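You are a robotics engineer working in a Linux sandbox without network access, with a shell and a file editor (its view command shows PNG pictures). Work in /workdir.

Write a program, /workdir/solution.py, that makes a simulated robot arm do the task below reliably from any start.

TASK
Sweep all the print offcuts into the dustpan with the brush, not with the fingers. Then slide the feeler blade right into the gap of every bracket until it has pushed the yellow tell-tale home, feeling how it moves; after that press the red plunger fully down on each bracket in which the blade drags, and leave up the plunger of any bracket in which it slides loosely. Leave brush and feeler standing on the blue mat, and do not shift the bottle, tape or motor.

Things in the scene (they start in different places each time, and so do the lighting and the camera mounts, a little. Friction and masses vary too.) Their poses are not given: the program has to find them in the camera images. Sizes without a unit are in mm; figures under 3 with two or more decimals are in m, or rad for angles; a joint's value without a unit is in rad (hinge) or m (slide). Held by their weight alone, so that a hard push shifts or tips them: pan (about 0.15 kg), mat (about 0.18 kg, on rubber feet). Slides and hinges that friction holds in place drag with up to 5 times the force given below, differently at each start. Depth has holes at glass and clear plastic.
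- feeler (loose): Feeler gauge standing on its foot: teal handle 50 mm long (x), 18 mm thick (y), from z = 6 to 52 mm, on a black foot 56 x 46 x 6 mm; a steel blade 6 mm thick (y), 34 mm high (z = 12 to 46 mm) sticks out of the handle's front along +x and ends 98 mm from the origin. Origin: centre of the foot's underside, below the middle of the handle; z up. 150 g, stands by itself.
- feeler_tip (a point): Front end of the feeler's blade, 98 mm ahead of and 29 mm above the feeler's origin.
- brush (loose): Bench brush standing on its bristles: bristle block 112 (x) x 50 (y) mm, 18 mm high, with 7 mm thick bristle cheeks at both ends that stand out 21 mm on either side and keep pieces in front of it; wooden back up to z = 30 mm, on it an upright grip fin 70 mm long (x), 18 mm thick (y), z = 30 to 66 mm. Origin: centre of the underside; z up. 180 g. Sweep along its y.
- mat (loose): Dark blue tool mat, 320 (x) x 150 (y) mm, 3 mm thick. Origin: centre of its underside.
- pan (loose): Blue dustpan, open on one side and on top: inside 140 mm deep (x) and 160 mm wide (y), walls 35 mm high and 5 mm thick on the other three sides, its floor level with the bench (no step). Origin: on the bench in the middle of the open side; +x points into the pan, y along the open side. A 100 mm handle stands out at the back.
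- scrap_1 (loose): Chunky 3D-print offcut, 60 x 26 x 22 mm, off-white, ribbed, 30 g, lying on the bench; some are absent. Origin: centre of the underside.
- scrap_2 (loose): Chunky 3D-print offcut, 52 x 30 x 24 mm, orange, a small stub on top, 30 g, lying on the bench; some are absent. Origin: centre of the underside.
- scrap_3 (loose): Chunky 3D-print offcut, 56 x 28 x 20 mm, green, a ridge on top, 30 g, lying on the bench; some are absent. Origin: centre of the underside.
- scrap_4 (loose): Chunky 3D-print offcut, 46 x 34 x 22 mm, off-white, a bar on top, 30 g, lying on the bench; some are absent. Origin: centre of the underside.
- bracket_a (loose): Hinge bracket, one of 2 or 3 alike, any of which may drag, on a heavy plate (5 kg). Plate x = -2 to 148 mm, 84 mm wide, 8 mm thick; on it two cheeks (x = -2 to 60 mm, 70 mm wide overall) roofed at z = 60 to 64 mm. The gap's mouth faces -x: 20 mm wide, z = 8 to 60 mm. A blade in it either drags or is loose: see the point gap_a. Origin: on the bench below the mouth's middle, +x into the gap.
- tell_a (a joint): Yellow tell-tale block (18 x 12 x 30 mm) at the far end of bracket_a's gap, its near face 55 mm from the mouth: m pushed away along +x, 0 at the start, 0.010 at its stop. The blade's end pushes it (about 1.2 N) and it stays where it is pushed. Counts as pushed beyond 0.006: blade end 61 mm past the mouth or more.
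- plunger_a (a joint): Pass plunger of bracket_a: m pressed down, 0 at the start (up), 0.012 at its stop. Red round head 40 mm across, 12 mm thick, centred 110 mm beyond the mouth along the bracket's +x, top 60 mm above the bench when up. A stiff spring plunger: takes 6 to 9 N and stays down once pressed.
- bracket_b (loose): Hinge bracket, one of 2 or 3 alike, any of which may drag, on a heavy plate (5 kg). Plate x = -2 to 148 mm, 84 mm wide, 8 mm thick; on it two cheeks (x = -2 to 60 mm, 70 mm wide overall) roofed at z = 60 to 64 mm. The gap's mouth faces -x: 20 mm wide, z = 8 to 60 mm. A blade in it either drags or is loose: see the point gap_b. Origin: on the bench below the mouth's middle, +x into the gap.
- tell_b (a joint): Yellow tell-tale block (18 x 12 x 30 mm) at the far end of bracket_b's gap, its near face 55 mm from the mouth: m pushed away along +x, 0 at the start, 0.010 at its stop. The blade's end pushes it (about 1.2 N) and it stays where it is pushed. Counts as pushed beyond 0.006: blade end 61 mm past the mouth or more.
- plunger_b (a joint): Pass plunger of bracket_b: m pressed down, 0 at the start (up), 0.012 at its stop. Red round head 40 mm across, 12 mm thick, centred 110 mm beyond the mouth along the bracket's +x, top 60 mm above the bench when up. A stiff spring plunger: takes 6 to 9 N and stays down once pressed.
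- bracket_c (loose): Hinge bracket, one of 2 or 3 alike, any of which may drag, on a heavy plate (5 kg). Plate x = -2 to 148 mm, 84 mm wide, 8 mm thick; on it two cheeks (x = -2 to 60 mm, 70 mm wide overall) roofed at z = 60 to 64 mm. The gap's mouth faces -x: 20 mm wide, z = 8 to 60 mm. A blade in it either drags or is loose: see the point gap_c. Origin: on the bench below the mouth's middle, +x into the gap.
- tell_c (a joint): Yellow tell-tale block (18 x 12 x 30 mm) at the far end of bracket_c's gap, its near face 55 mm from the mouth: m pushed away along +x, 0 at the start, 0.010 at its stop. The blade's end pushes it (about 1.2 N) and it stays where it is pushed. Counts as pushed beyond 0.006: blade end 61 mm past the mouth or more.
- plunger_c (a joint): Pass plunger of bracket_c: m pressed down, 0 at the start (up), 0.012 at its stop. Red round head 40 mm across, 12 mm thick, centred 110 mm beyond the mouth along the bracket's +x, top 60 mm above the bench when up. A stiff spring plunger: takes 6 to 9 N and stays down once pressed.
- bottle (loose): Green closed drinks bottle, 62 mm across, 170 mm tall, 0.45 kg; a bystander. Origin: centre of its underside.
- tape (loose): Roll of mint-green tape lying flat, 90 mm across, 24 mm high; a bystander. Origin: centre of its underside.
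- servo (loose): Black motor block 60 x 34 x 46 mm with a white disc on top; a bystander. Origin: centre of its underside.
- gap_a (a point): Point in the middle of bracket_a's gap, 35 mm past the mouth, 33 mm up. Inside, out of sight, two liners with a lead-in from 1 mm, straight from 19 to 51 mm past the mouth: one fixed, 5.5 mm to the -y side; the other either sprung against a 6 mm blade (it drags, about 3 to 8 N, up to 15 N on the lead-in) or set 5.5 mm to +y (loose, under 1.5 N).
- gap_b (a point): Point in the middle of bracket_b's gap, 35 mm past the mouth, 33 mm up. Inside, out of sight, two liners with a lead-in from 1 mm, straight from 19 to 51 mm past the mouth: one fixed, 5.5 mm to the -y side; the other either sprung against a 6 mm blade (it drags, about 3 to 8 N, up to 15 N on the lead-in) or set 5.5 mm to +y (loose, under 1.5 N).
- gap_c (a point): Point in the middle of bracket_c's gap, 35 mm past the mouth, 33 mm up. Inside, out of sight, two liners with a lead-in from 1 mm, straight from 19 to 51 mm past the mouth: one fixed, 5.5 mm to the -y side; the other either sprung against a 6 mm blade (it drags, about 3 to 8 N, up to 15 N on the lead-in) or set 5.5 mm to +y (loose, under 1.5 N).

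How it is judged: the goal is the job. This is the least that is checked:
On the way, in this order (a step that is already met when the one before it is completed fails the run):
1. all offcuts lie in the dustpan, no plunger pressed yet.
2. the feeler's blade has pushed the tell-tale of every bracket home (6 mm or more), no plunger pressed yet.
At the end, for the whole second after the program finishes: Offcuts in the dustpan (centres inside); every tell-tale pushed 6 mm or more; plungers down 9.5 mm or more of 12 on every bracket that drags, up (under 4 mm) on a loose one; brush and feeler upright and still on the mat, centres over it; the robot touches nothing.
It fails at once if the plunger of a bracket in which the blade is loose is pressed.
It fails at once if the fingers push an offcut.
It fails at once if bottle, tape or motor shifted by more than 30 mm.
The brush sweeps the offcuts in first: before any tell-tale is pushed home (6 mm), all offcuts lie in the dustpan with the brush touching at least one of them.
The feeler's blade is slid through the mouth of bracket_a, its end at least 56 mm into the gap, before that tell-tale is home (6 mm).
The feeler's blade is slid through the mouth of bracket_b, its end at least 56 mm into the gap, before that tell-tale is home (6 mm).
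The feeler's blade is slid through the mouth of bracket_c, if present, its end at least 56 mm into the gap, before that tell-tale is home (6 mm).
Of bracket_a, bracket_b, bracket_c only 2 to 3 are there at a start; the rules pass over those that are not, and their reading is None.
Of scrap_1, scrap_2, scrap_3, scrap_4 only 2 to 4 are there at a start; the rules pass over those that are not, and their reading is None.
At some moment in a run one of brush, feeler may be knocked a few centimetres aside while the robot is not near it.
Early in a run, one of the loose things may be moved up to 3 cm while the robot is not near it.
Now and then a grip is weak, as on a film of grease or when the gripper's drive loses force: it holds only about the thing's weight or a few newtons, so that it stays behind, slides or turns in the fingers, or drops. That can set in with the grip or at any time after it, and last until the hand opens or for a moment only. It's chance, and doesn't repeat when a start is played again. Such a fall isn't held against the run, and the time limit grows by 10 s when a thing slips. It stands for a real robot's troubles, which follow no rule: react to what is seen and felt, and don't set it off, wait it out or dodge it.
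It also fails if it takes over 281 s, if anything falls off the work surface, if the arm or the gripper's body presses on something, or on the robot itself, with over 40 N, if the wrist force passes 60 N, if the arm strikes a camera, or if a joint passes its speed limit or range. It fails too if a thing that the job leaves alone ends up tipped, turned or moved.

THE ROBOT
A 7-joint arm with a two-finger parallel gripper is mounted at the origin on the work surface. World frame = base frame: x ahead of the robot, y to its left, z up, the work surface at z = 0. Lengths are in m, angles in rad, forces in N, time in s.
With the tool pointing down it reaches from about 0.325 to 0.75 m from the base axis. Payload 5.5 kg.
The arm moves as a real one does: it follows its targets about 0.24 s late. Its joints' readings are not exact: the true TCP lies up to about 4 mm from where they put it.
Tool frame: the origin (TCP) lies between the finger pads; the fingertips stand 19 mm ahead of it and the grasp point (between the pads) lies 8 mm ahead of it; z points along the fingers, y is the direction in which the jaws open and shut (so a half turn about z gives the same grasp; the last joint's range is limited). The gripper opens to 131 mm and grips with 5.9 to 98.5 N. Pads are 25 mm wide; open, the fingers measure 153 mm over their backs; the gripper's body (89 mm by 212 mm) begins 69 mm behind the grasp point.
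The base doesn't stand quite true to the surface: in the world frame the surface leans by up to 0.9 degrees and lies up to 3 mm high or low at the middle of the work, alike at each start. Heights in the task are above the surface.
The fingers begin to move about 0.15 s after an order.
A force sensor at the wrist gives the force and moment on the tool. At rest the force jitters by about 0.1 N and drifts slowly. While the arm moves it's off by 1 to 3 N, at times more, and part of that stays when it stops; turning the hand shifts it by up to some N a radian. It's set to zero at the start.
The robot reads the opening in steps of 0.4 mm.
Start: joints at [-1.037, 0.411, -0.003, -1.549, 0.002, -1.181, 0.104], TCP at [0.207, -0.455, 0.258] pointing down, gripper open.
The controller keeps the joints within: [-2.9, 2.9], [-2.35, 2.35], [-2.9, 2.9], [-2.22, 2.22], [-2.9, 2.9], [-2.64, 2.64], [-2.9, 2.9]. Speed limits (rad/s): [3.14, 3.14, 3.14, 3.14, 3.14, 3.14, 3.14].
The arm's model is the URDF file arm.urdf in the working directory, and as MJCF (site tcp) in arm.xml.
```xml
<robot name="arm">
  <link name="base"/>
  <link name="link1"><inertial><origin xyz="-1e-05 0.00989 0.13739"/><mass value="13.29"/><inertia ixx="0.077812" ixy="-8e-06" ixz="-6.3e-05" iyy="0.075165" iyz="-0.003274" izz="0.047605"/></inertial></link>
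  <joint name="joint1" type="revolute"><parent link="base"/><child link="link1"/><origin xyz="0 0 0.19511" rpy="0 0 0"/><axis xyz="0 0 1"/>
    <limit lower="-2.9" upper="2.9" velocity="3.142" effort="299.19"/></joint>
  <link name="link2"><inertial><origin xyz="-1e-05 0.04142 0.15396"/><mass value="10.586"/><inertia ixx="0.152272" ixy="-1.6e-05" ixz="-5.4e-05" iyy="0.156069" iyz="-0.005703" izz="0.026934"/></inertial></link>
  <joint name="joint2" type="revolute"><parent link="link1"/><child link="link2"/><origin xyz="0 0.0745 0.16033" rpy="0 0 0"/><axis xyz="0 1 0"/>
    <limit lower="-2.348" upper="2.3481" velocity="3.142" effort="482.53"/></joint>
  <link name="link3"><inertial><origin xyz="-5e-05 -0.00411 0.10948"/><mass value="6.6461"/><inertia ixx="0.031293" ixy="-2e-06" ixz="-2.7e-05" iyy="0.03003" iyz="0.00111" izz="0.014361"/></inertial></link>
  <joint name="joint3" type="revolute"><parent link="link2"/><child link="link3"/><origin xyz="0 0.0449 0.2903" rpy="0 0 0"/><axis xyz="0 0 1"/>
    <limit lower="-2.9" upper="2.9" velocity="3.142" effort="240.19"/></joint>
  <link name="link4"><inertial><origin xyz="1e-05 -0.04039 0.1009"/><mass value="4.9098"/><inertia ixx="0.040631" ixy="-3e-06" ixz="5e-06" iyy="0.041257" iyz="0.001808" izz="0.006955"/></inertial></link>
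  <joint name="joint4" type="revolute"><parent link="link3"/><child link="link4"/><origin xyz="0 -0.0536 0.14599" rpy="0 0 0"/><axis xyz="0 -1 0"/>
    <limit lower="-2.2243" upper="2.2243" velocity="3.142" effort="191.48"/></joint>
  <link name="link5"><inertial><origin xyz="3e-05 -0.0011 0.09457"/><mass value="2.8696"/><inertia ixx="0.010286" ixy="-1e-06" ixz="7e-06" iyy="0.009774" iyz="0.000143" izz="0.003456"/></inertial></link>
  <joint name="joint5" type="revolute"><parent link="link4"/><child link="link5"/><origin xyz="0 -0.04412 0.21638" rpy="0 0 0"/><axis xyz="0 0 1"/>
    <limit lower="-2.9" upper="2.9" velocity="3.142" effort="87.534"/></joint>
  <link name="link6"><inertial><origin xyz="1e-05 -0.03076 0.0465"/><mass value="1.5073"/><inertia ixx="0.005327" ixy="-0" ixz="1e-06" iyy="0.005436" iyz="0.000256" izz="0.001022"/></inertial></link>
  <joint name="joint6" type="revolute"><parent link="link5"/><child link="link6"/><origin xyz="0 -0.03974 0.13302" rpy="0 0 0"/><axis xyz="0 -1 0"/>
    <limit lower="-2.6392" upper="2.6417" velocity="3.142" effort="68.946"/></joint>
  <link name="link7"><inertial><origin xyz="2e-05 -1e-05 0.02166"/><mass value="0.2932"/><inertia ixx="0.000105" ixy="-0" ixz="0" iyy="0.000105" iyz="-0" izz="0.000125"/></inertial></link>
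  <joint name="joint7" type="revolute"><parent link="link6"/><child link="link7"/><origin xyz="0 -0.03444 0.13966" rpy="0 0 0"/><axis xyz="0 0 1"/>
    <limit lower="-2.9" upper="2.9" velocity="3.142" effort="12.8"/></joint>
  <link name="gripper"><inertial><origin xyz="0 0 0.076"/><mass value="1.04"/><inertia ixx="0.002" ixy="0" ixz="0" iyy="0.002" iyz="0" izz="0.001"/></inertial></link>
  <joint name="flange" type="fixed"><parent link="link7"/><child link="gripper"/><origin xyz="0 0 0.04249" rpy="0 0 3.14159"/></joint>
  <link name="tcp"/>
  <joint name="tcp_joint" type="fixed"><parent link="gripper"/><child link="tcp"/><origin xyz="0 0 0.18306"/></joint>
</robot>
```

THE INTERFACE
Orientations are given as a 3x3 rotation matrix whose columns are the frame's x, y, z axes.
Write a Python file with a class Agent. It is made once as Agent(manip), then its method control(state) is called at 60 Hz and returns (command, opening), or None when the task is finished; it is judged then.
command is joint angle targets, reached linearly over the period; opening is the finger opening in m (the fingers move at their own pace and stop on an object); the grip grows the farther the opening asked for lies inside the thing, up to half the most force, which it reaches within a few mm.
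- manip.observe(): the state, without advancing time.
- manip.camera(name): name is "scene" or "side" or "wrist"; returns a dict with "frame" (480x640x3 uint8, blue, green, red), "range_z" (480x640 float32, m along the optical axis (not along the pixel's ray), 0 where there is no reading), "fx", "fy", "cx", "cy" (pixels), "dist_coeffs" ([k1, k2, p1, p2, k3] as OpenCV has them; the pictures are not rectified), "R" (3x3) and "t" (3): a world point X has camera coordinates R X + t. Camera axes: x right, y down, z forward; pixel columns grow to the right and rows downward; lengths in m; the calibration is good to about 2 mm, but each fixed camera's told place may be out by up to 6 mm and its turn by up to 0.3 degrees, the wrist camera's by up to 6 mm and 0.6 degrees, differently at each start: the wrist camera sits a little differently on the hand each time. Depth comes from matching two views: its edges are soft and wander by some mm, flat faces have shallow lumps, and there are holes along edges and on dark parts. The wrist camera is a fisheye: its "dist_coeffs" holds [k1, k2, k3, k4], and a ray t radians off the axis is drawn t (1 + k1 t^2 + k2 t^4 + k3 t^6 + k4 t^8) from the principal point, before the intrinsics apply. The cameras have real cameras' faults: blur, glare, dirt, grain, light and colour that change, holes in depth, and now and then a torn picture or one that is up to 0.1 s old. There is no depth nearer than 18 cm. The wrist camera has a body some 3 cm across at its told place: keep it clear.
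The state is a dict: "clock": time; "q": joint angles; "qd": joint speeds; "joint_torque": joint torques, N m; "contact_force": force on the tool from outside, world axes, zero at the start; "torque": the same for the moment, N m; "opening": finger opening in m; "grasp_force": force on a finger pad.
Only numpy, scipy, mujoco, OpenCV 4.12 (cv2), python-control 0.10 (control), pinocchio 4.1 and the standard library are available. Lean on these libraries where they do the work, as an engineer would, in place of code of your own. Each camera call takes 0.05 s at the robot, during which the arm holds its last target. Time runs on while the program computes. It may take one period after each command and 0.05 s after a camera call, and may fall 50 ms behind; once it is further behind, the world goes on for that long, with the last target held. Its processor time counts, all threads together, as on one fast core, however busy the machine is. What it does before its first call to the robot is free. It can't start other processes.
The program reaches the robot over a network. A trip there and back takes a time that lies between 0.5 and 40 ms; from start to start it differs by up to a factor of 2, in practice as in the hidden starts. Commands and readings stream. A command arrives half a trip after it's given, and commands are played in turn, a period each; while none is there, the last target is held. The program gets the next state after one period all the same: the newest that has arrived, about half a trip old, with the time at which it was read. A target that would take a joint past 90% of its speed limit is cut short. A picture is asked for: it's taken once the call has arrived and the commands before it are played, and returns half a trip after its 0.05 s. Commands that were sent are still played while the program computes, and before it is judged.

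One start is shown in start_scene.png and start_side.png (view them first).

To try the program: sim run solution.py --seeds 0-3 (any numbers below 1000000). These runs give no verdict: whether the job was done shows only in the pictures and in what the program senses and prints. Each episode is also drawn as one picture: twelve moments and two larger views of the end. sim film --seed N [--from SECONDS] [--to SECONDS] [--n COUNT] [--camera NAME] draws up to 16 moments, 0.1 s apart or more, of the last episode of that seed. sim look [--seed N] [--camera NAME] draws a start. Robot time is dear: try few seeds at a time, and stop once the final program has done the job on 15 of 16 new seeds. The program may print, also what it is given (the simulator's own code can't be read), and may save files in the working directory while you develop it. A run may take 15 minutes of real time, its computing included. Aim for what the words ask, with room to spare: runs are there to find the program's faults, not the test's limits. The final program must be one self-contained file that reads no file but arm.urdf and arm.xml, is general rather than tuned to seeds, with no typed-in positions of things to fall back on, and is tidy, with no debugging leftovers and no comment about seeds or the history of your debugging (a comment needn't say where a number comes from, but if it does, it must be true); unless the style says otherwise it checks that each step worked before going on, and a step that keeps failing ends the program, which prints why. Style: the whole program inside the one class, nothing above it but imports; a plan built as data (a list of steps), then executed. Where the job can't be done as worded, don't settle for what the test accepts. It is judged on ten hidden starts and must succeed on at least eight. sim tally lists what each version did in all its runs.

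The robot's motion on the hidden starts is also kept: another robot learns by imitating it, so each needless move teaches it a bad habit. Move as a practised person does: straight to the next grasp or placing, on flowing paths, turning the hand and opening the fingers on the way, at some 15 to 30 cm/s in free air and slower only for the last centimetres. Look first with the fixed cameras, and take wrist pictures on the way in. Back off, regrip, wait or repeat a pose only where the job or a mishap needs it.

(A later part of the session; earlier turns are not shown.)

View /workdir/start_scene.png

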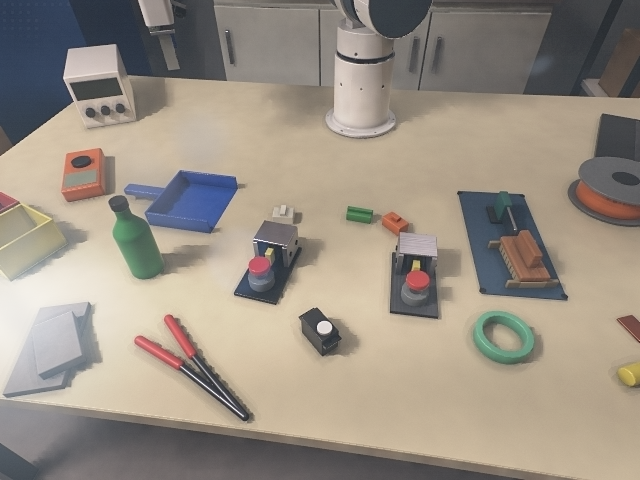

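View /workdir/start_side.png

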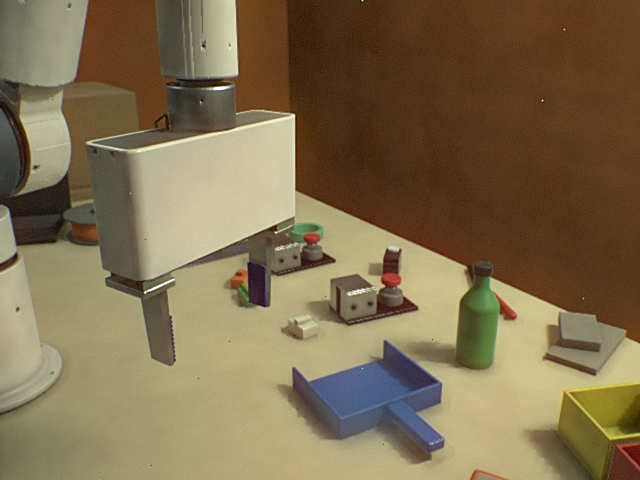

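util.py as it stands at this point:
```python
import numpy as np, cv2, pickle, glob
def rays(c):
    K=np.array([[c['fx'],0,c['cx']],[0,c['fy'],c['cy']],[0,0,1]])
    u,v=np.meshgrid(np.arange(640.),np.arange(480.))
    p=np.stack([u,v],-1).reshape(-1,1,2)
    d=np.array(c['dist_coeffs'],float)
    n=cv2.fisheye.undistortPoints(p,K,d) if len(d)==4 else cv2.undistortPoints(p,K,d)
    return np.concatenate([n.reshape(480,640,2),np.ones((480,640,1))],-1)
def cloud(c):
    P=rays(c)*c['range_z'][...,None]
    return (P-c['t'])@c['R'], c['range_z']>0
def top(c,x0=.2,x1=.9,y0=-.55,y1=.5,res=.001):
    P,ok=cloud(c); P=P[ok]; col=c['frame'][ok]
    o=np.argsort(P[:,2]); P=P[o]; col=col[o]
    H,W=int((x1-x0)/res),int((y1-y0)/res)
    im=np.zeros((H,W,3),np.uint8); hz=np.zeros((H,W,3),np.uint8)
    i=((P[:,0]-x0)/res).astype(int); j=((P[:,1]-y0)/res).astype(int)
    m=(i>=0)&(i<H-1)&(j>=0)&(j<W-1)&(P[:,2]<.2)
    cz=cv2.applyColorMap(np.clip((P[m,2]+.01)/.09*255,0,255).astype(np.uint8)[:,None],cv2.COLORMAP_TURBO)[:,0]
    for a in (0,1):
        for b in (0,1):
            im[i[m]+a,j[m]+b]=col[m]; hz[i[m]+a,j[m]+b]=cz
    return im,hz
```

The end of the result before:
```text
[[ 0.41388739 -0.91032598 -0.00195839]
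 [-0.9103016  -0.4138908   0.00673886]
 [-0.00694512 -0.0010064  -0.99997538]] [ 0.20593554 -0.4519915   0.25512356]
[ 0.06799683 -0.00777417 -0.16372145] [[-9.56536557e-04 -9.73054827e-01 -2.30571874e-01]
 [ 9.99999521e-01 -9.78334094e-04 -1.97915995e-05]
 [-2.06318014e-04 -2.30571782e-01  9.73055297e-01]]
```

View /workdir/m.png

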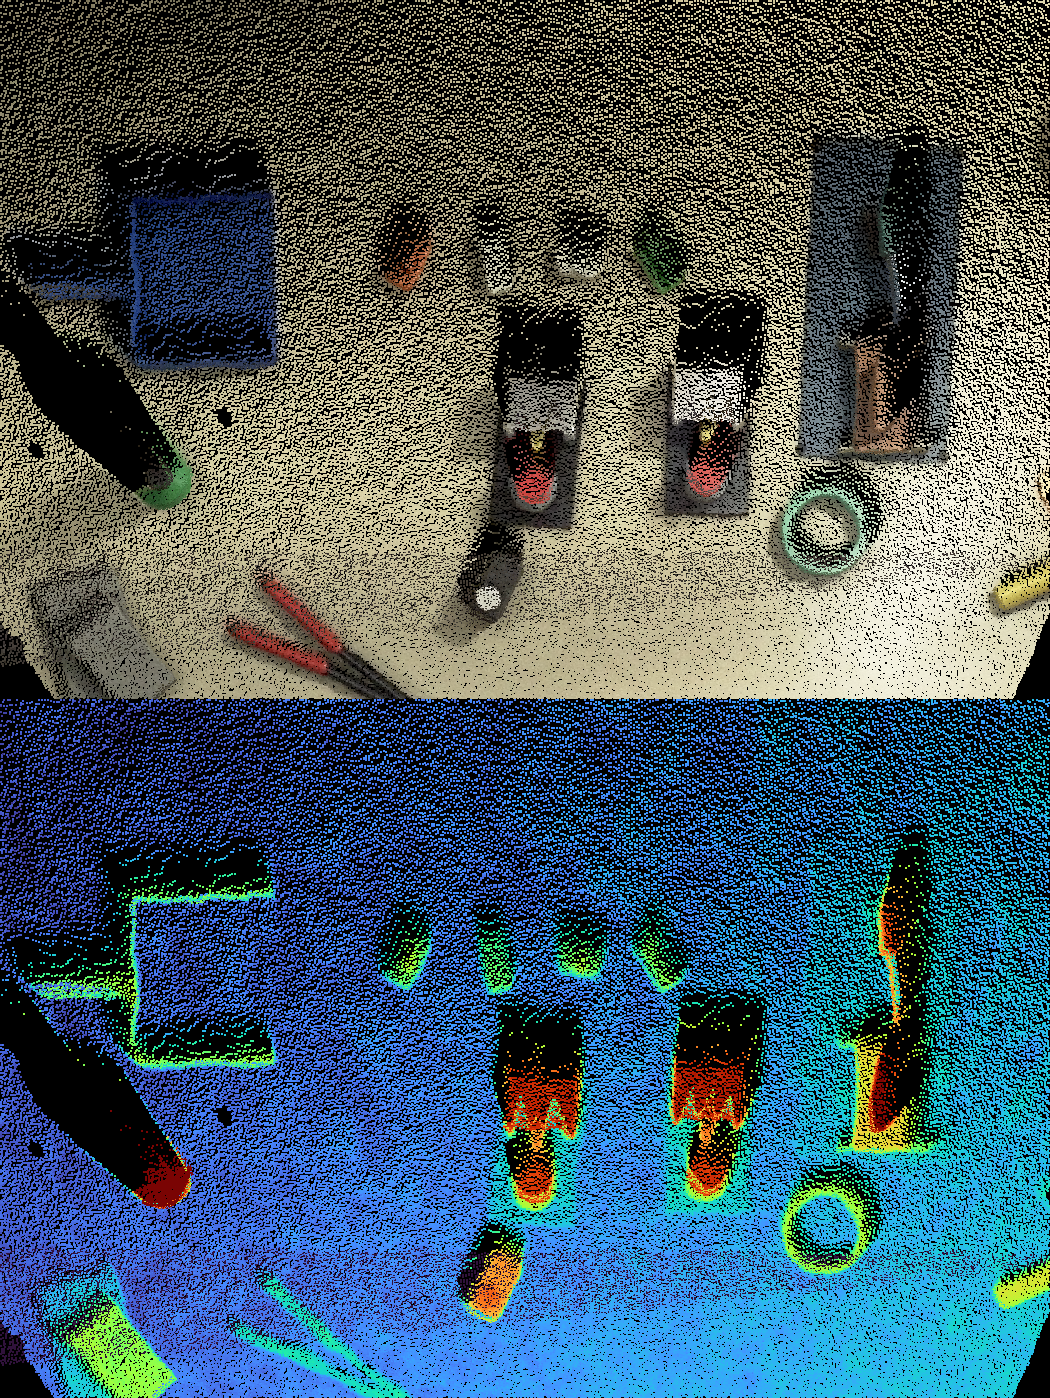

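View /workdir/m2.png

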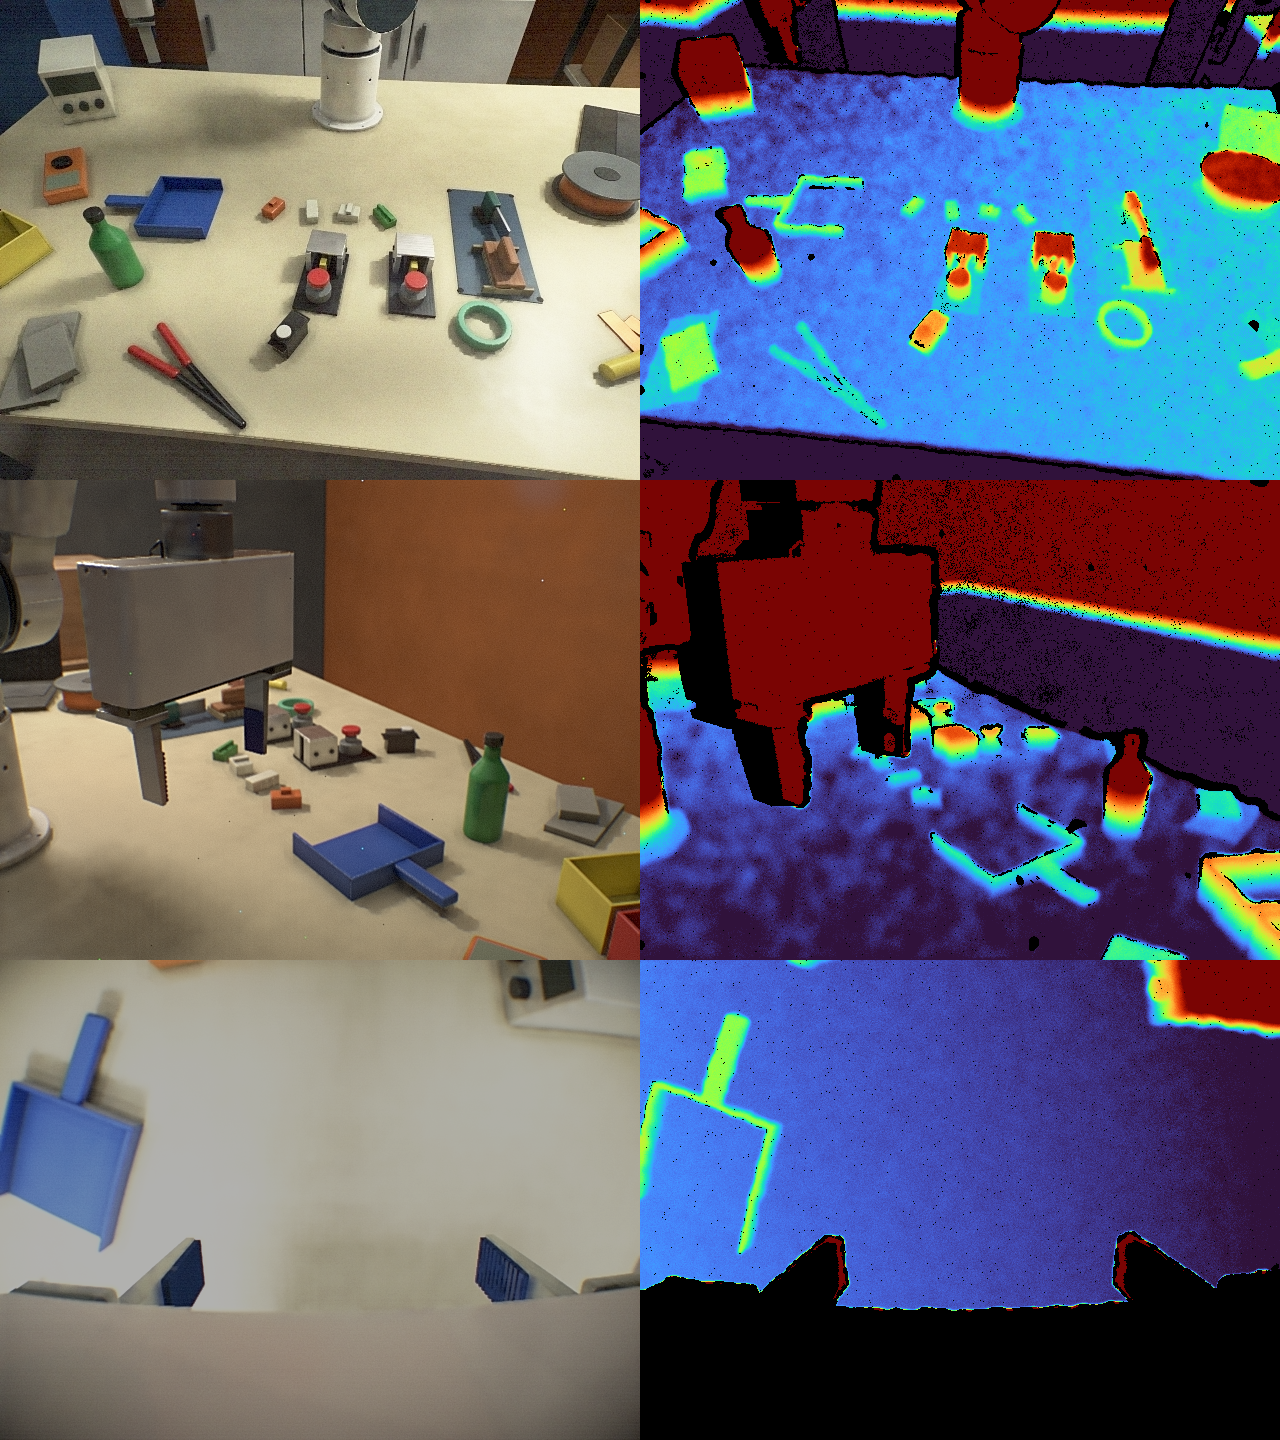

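```bash
cd /workdir; cat > probe1.py <<'E'
import numpy as np, pickle, time, os, mujoco
from scipy.spatial.transform import Rotation as Rot
class Agent:
    def __init__(s,m):
        s.m=m; s.M=mujoco.MjModel.from_xml_path('arm.xml'); s.D=mujoco.MjData(s.M)
        s.g=s.run(); s.log=[]; s.pics=[]; s.op=.131
    def fk(s,q):
        s.D.qpos[:]=q; mujoco.mj_kinematics(s.M,s.D); mujoco.mj_comPos(s.M,s.D)
        return s.D.site_xpos[0].copy(), s.D.site_xmat[0].reshape(3,3).copy()
    def ik(s,P):
        c,n=np.cos(P[3]),np.sin(P[3]); Rd=np.array([[c,n,0],[n,-c,0],[0,0,-1]])
        q=s.q.copy(); J=np.zeros((6,7))
        for _ in range(3):
            p,R=s.fk(q); mujoco.mj_jacSite(s.M,s.D,J[:3],J[3:],0)
            e=np.r_[P[:3]-p,Rot.from_matrix(Rd@R.T).as_rotvec()]
            k=[0,1,3,4,5,6]; q[k]+=np.linalg.solve(J[:,k],e)
        s.q=q; return q
    def go(s,P,v=.25,shots=()):
        P=np.array(P,float); A=s.P.copy(); T=max(.5,1.5*np.linalg.norm((P-A)[:3])/v); n=int(T*60)
        for i in range(1,n+1):
            u=i/n; s.P=A+(P-A)*(3*u*u-2*u**3); yield
            if i in [int(f*n) for f in shots]: s.pic('wrist','mov')
    def wait(s,t):
        for _ in range(int(t*60)): yield
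    def pic(s,n,tag):
        a=s.m.observe(); c=s.m.camera(n); b=s.m.observe(); s.pics.append((n,tag,a,b,c))
    def run(s):
        s.q=s.st['q'].copy(); p,R=s.fk(s.q); s.P=np.r_[p,np.arctan2(R[1,0],R[0,0])]
        for n in('scene','side','wrist'): s.pic(n,'start')
        yield from s.wait(.7)
        yield from s.go([.45,-.1,.22,0],shots=(.5,))
        yield from s.go([.58,.33,.18,0],shots=(.3,.6,.8,.95)); yield from s.wait(.7); s.pic('wrist','brush18'); s.pic('side','x'); s.pic('scene','x')
        s.op=.06
        yield from s.go([.58,.33,.12,0]); yield from s.wait(.7); s.pic('wrist','brush12')
        yield from s.go([.42,.33,.12,0]); yield from s.wait(.7); s.pic('wrist','feeler12')
        s.op=.018
        yield from s.go([.46,.15,.12,0]); yield from s.wait(.7); s.pic('wrist','br12')
        yield from s.go([.46,.0,.12,0]); yield from s.wait(.7); s.pic('wrist','br12')
        yield from s.go([.46,.0,.075,0]); yield from s.wait(.7); s.pic('wrist','br07')
        for v in (.02,.04):
            yield from s.go([.53,.0,.075,0],v); yield from s.wait(.5)
            yield from s.go([.46,.0,.075,0],v); yield from s.wait(.5)
        s.op=0
        yield from s.go([.66,.0,.12,0]); yield from s.wait(.7); s.pic('wrist','pl')
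        yield from s.go([.46,-.3,.1,0]); yield from s.wait(.7); s.pic('wrist','pan');s.pic('scene','x');s.pic('side','x')
    def control(s,st):
        s.st=st
        try: next(s.g)
        except StopIteration:
            pickle.dump((s.log,s.pics),open(f'd/p1_{os.getpid()}.pkl','wb')); return None
        q=s.ik(s.P); s.log.append((st,q,s.P.copy(),s.op)); return q,s.op
E
time sim run probe1.py --seeds 0; ls d pics
python3 -c "import matplotlib" 
```

```text
seed 0: ran (39.53 s, 0.1 s of it while the program computed)
  peaks (forces smoothed over 0.04 s; joint_speed as a share of its limit): {'wrist_N': 1.57, 'joint_speed': 0.3}
seed 0 drawn, picture: /workdir/pics/film_3_0.png
1 run
d:
p1_2134.pkl
start0_1226.pkl
start1_1227.pkl

pics:
film_3_0.png
look_1.png
look_2.png
look_3.png
look_4.png
look_5.png
look_6.png

real	0m59.428s
user	0m0.044s
sys	0m0.011s
```

```bash
cd /workdir; cat > a1.py <<'E'
from util import *
import mujoco, matplotlib; matplotlib.use('Agg'); import matplotlib.pyplot as plt
log,pics=pickle.load(open(glob.glob('d/p1_*')[0],'rb'))
m=mujoco.MjModel.from_xml_path('arm.xml');dd=mujoco.MjData(m)
def fk(q):
    dd.qpos[:]=q;mujoco.mj_kinematics(m,dd);return dd.site_xpos[0].copy(),dd.site_xmat[0].reshape(3,3).copy()
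t=np.array([l[0]['clock'] for l in log]);p=np.array([fk(l[0]['q'])[0] for l in log]);P=np.array([l[2] for l in log])
F=np.array([l[0]['contact_force'] for l in log]);T=np.array([l[0]['torque'] for l in log])
f,a=plt.subplots(6,1,figsize=(16,16))
a[0].plot(t,p);a[0].plot(t,P[:,:3],'--');a[1].plot(t,(p-P[:,:3])*1e3);a[1].set_ylim(-8,8);a[2].plot(t,F);a[3].plot(t,T)
a[4].plot(t,[l[0]['q']-l[1] for l in log]);a[4].set_ylim(-.012,.012);a[5].plot(t,[[l[0]['opening'],l[3]] for l in log])
for x in a:x.grid()
plt.tight_layout();plt.savefig('m.png',dpi=80)
o=[]
for n,tag,a,b,c in pics:
    if n!='wrist':continue
    pa,R=fk(a['q']);pb,_=fk(b['q'])
    C=-c['R'].T@c['t']
    print(tag,round(a['clock'],3),round(b['clock']-a['clock'],3),(R.T@(C-pa)).round(4),(R.T@(C-pb)).round(4))
    im=c['frame'][:360].copy();cv2.putText(im,tag,(5,20),0,.7,(0,0,255),2);o.append(im)
o=o[1:]
while len(o)%3:o.append(o[0]*0)
cv2.imwrite('m2.png',np.vstack([np.hstack(o[i:i+3]) for i in range(0,len(o),3)]))
E
python3 a1.py
```

View /workdir/m.png

View /workdir/m2.png

```text
start 0.142 0.075 [ 0.068  -0.0078 -0.1637] [ 0.068  -0.0079 -0.1637]
mov 2.2 0.075 [ 0.0671 -0.0148 -0.1632] [ 0.0694  0.0031 -0.1646]
mov 4.358 0.075 [ 0.0692 -0.0117 -0.1633] [ 0.0656  0.0003 -0.1644]
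mov 5.25 0.075 [ 0.0698 -0.0138 -0.1631] [ 0.0645  0.0041 -0.1649]
mov 5.858 0.083 [ 0.0695 -0.0127 -0.1631] [ 0.0648  0.0032 -0.1649]
mov 6.342 0.083 [ 0.0688 -0.0105 -0.1633] [ 0.0664 -0.0019 -0.1645]
brush18 7.275 0.083 [ 0.068  -0.0078 -0.1637] [ 0.068  -0.0078 -0.1637]
brush12 8.7 0.075 [ 0.068  -0.0078 -0.1636] [ 0.068  -0.0079 -0.1637]
feeler12 10.425 0.075 [ 0.0681 -0.0078 -0.1636] [ 0.0682 -0.0077 -0.1635]
br12 12.3 0.083 [ 0.068  -0.0078 -0.1637] [ 0.068  -0.0076 -0.1637]
br12 13.967 0.083 [ 0.068  -0.0078 -0.1637] [ 0.068  -0.0079 -0.1637]
br07 15.25 0.075 [ 0.068  -0.0077 -0.1636] [ 0.0681 -0.0079 -0.1637]
pl 34.975 0.075 [ 0.068  -0.0078 -0.1637] [ 0.068  -0.0079 -0.1637]
pan 37.9 0.075 [ 0.068  -0.0078 -0.1637] [ 0.068  -0.0079 -0.1637]
```

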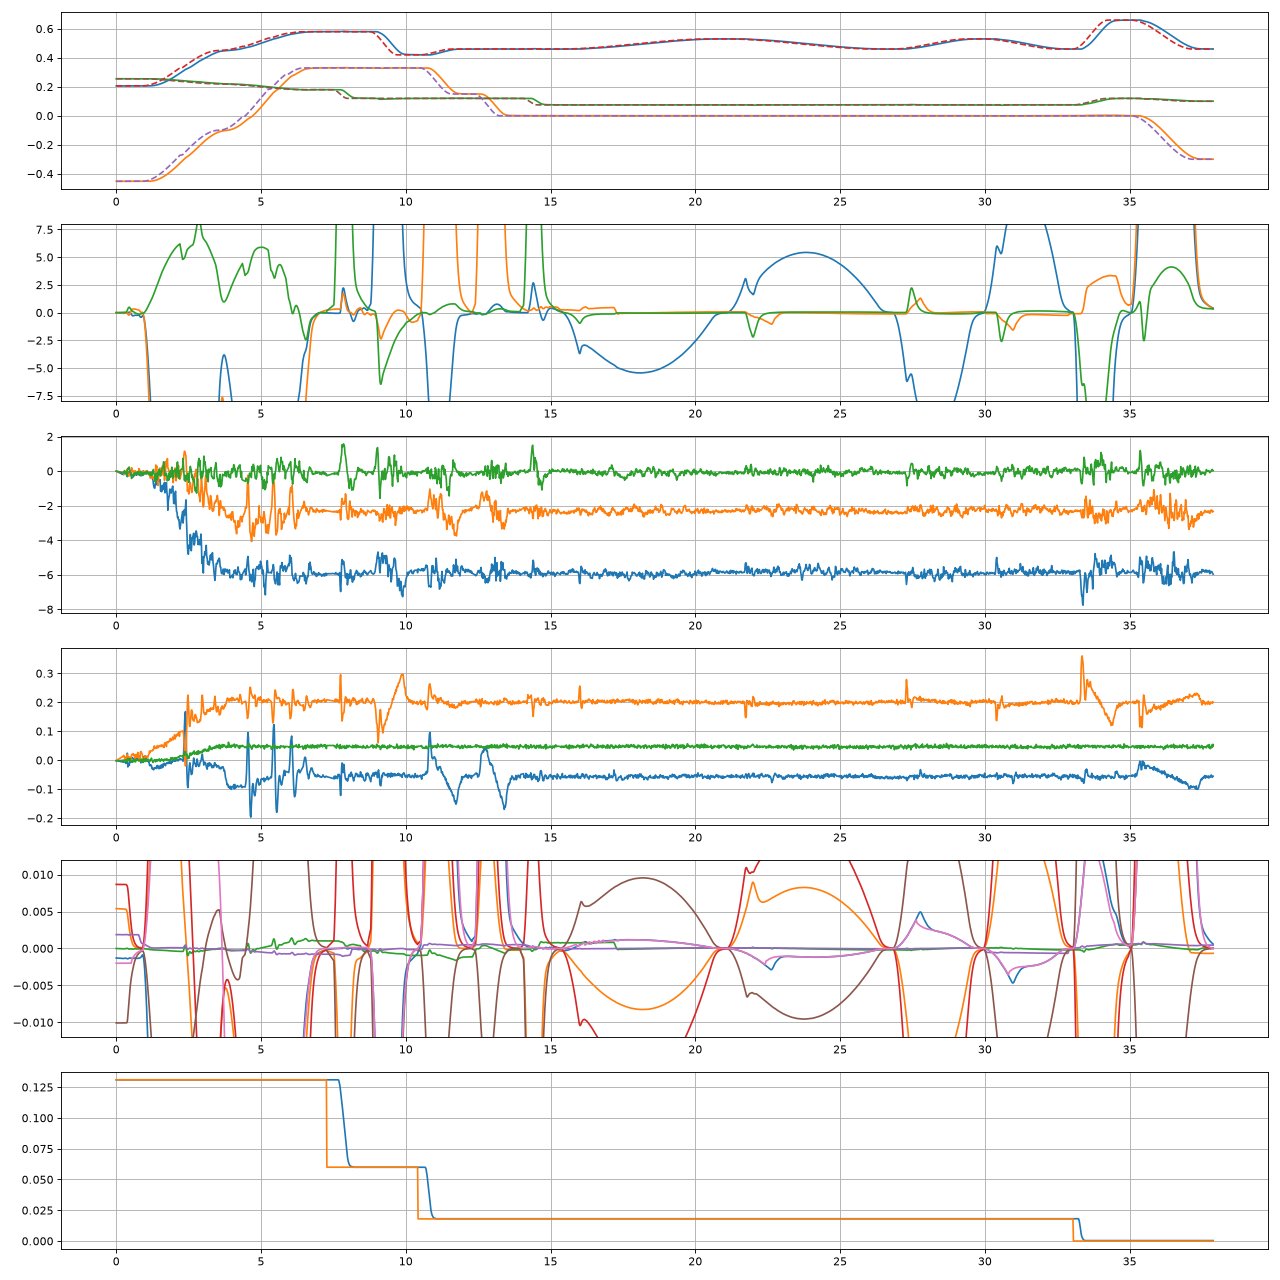

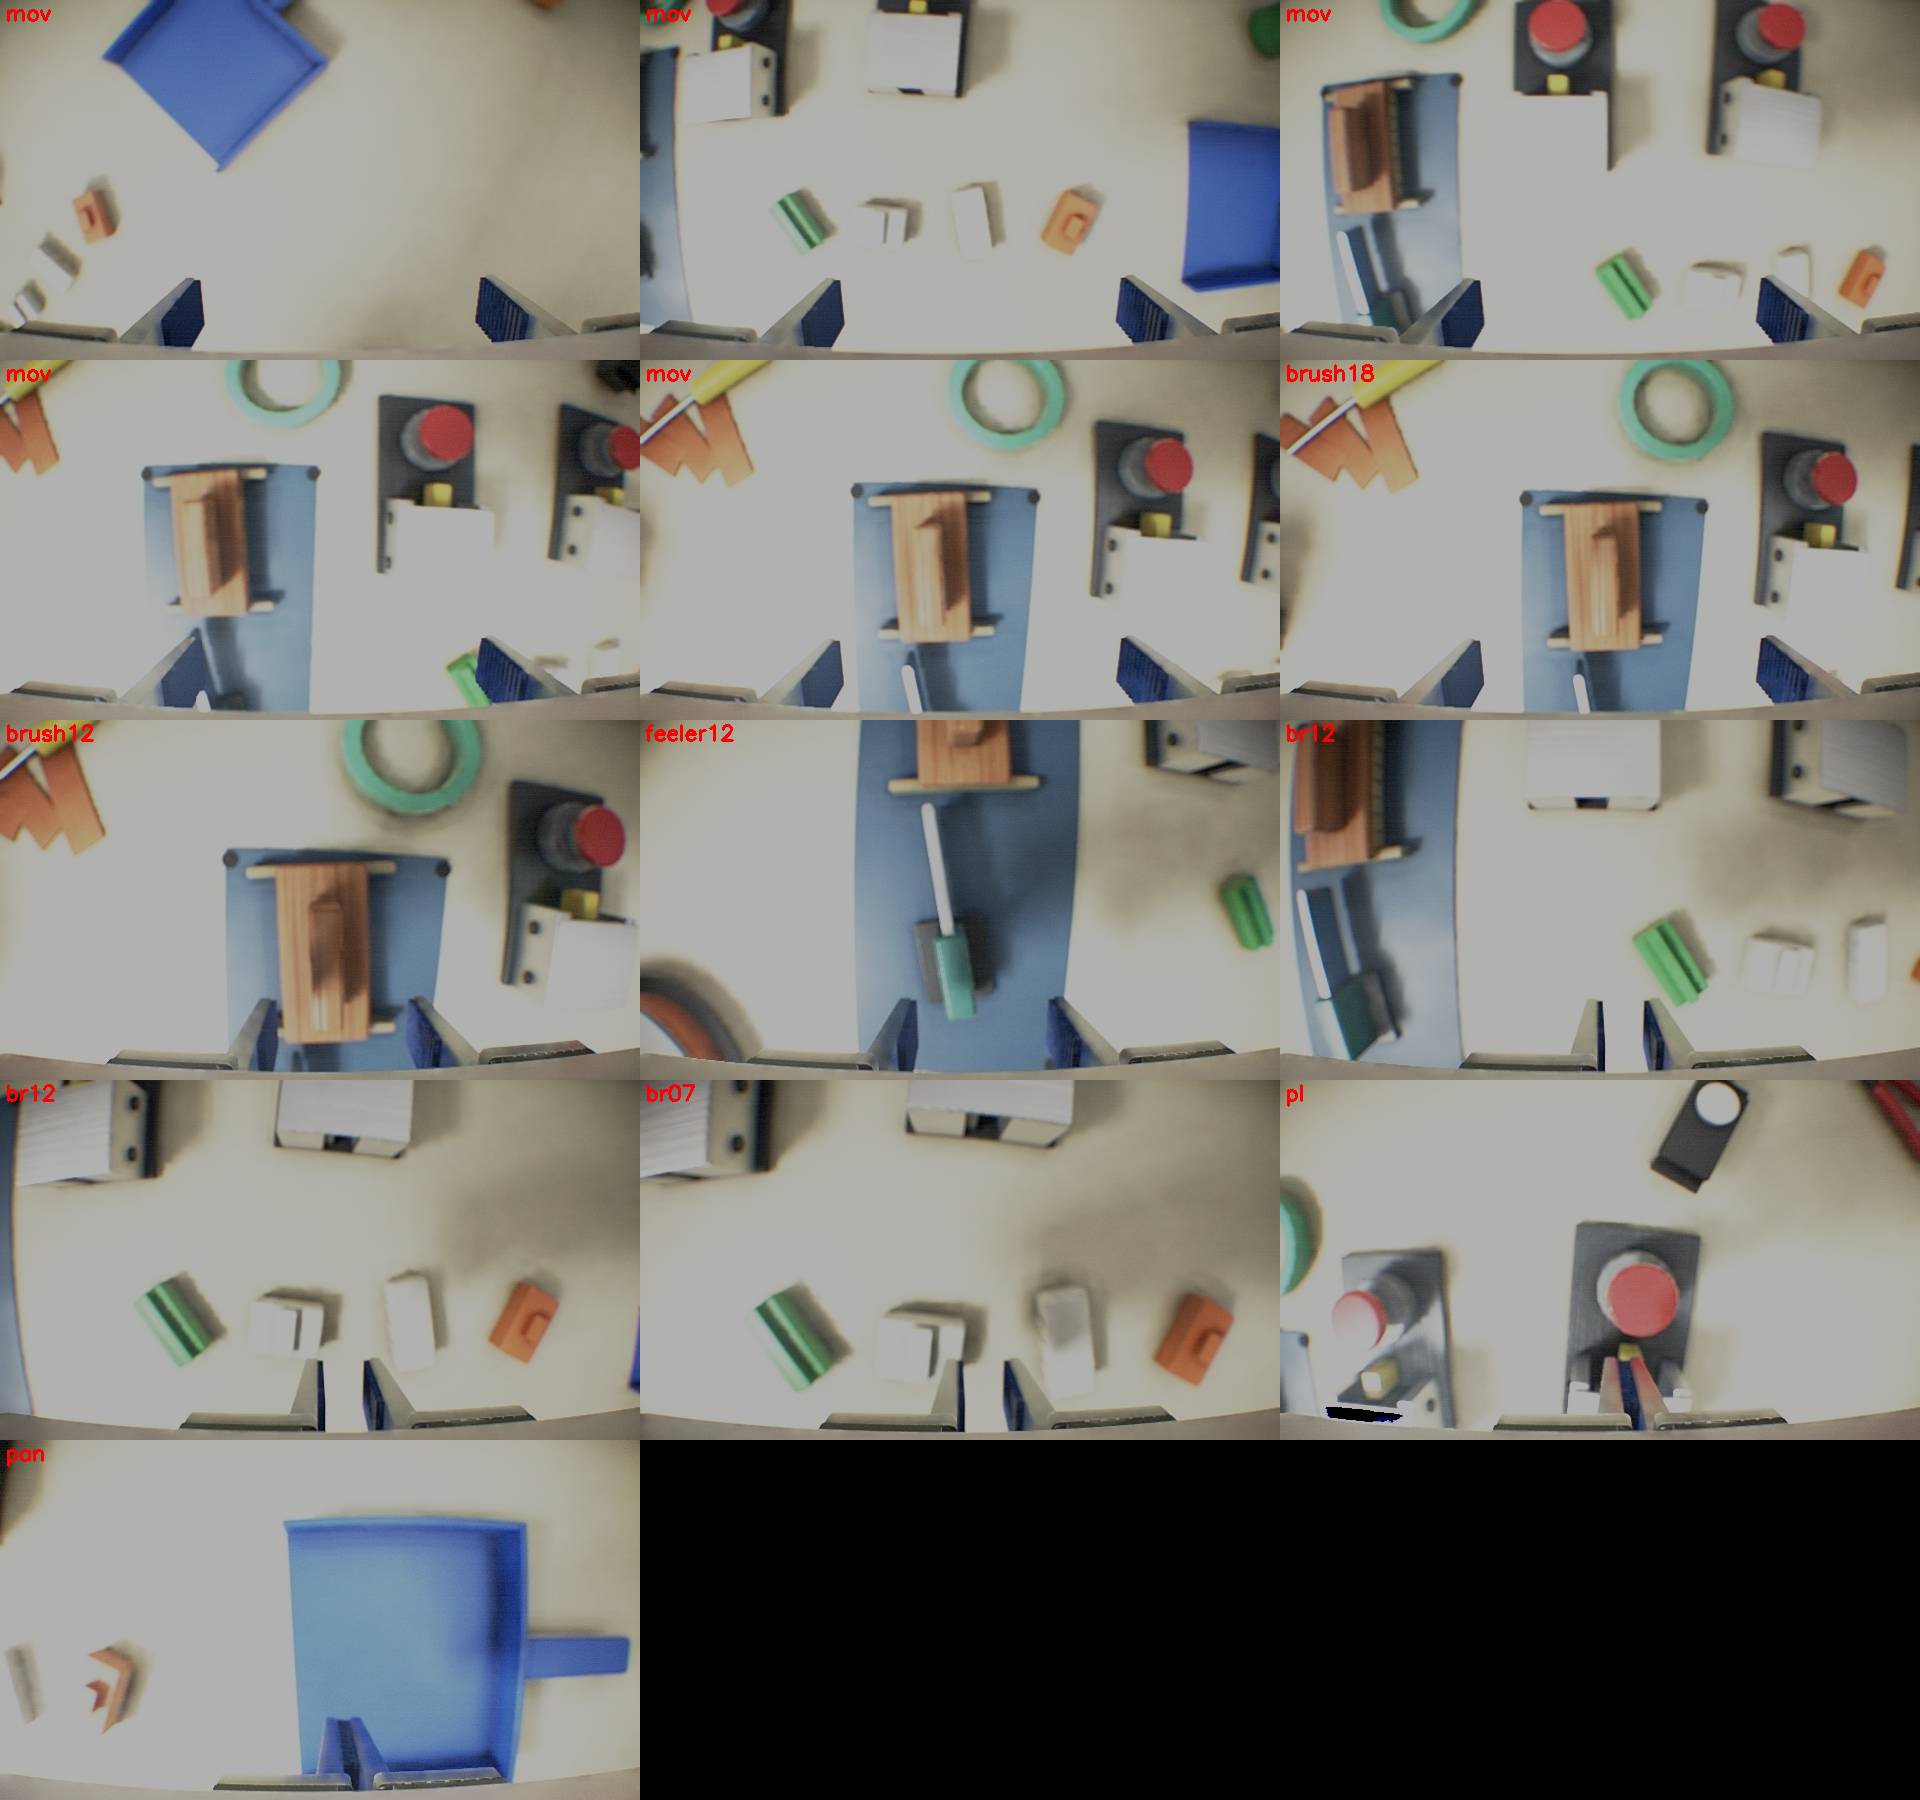

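```bash
cd /workdir; cat > a2.py <<'E'
from util import *
log,pics=pickle.load(open(glob.glob('d/p1_*')[0],'rb'))
o=[]
def plane(c):
    P,ok=cloud(c);P=P[ok];P=P[(abs(P[:,2])<.03)&(P[:,0]>.2)&(P[:,0]<.85)&(abs(P[:,1])<.5)]
    m=np.ones(len(P),bool)
    for th in (.01,.005,.003,.002,.002):
        A=np.c_[P[:,0]-.5,P[:,1],np.ones(len(P))];w=np.linalg.lstsq(A[m],P[m,2],rcond=None)[0];r=P[:,2]-A@w;m=abs(r)<th
    return w,r[m].std()
for n,tag,a,b,c in pics:
    w,s=plane(c);print(n,tag,np.degrees(w[:2]).round(2),(w[2]*1e3).round(1),round(s*1e3,2))
    if n!='wrist':continue
    P,ok=cloud(c);h=P[...,2]-(P[...,0]-.5)*w[0]-P[...,1]*w[1]-w[2]
    z=cv2.applyColorMap(np.clip((h+.005)/.08*255,0,255).astype(np.uint8),cv2.COLORMAP_TURBO); z[~ok]=0
    o.append(z[:360])
o=o[1:]
while len(o)%3:o.append(o[0]*0)
cv2.imwrite('m2.png',np.vstack([np.hstack(o[i:i+3]) for i in range(0,len(o),3)]))
for f in glob.glob('d/start*'):
    d=pickle.load(open(f,'rb'))
    for n in ['scene','side','wrist']:
        w,s=plane(d[n][0]);print(n,np.degrees(w[:2]).round(2),(w[2]*1e3).round(1),round(s*1e3,2))
E
python3 a2.py
```

View /workdir/m2.png

```text
scene start [0.21 0.77] 7.0 1.05
side start [0.27 0.76] -3.3 1.07
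wrist start [0.98 0.83] 8.4 0.84
wrist mov [0.82 0.89] 6.9 0.83
wrist mov [0.43 1.04] 4.1 0.81
wrist mov [0.42 1.13] 2.3 0.8
wrist mov [0.29 1.16] 1.3 0.83
wrist mov [0.15 1.18] 1.0 0.91
wrist brush18 [0.11 1.17] 0.9 0.92
side x [0.3  0.73] -3.5 1.08
scene x [0.22 0.77] 6.9 1.04
wrist brush12 [0.17 1.11] 0.8 0.82
wrist feeler12 [0.28 1.27] -0.4 1.07
wrist br12 [0.39 1.43] 1.4 1.0
wrist br12 [0.44 1.09] 3.1 0.72
wrist br07 [0.43 1.1 ] 2.9 0.69
wrist pl [0.41 1.13] 3.3 0.72
wrist pan [0.36 0.97] 5.5 0.77
scene x [0.22 0.76] 6.9 1.05
side x [0.22 0.76] -3.2 1.07
scene [0.21 0.77] 7.0 1.05
side [0.25 0.8 ] -3.2 1.07
wrist [0.98 0.83] 8.4 0.84
scene [0.49 0.63] -2.5 1.04
side [0.49 0.54] -2.8 1.07
wrist [0.67 0.75] 3.0 0.85
```

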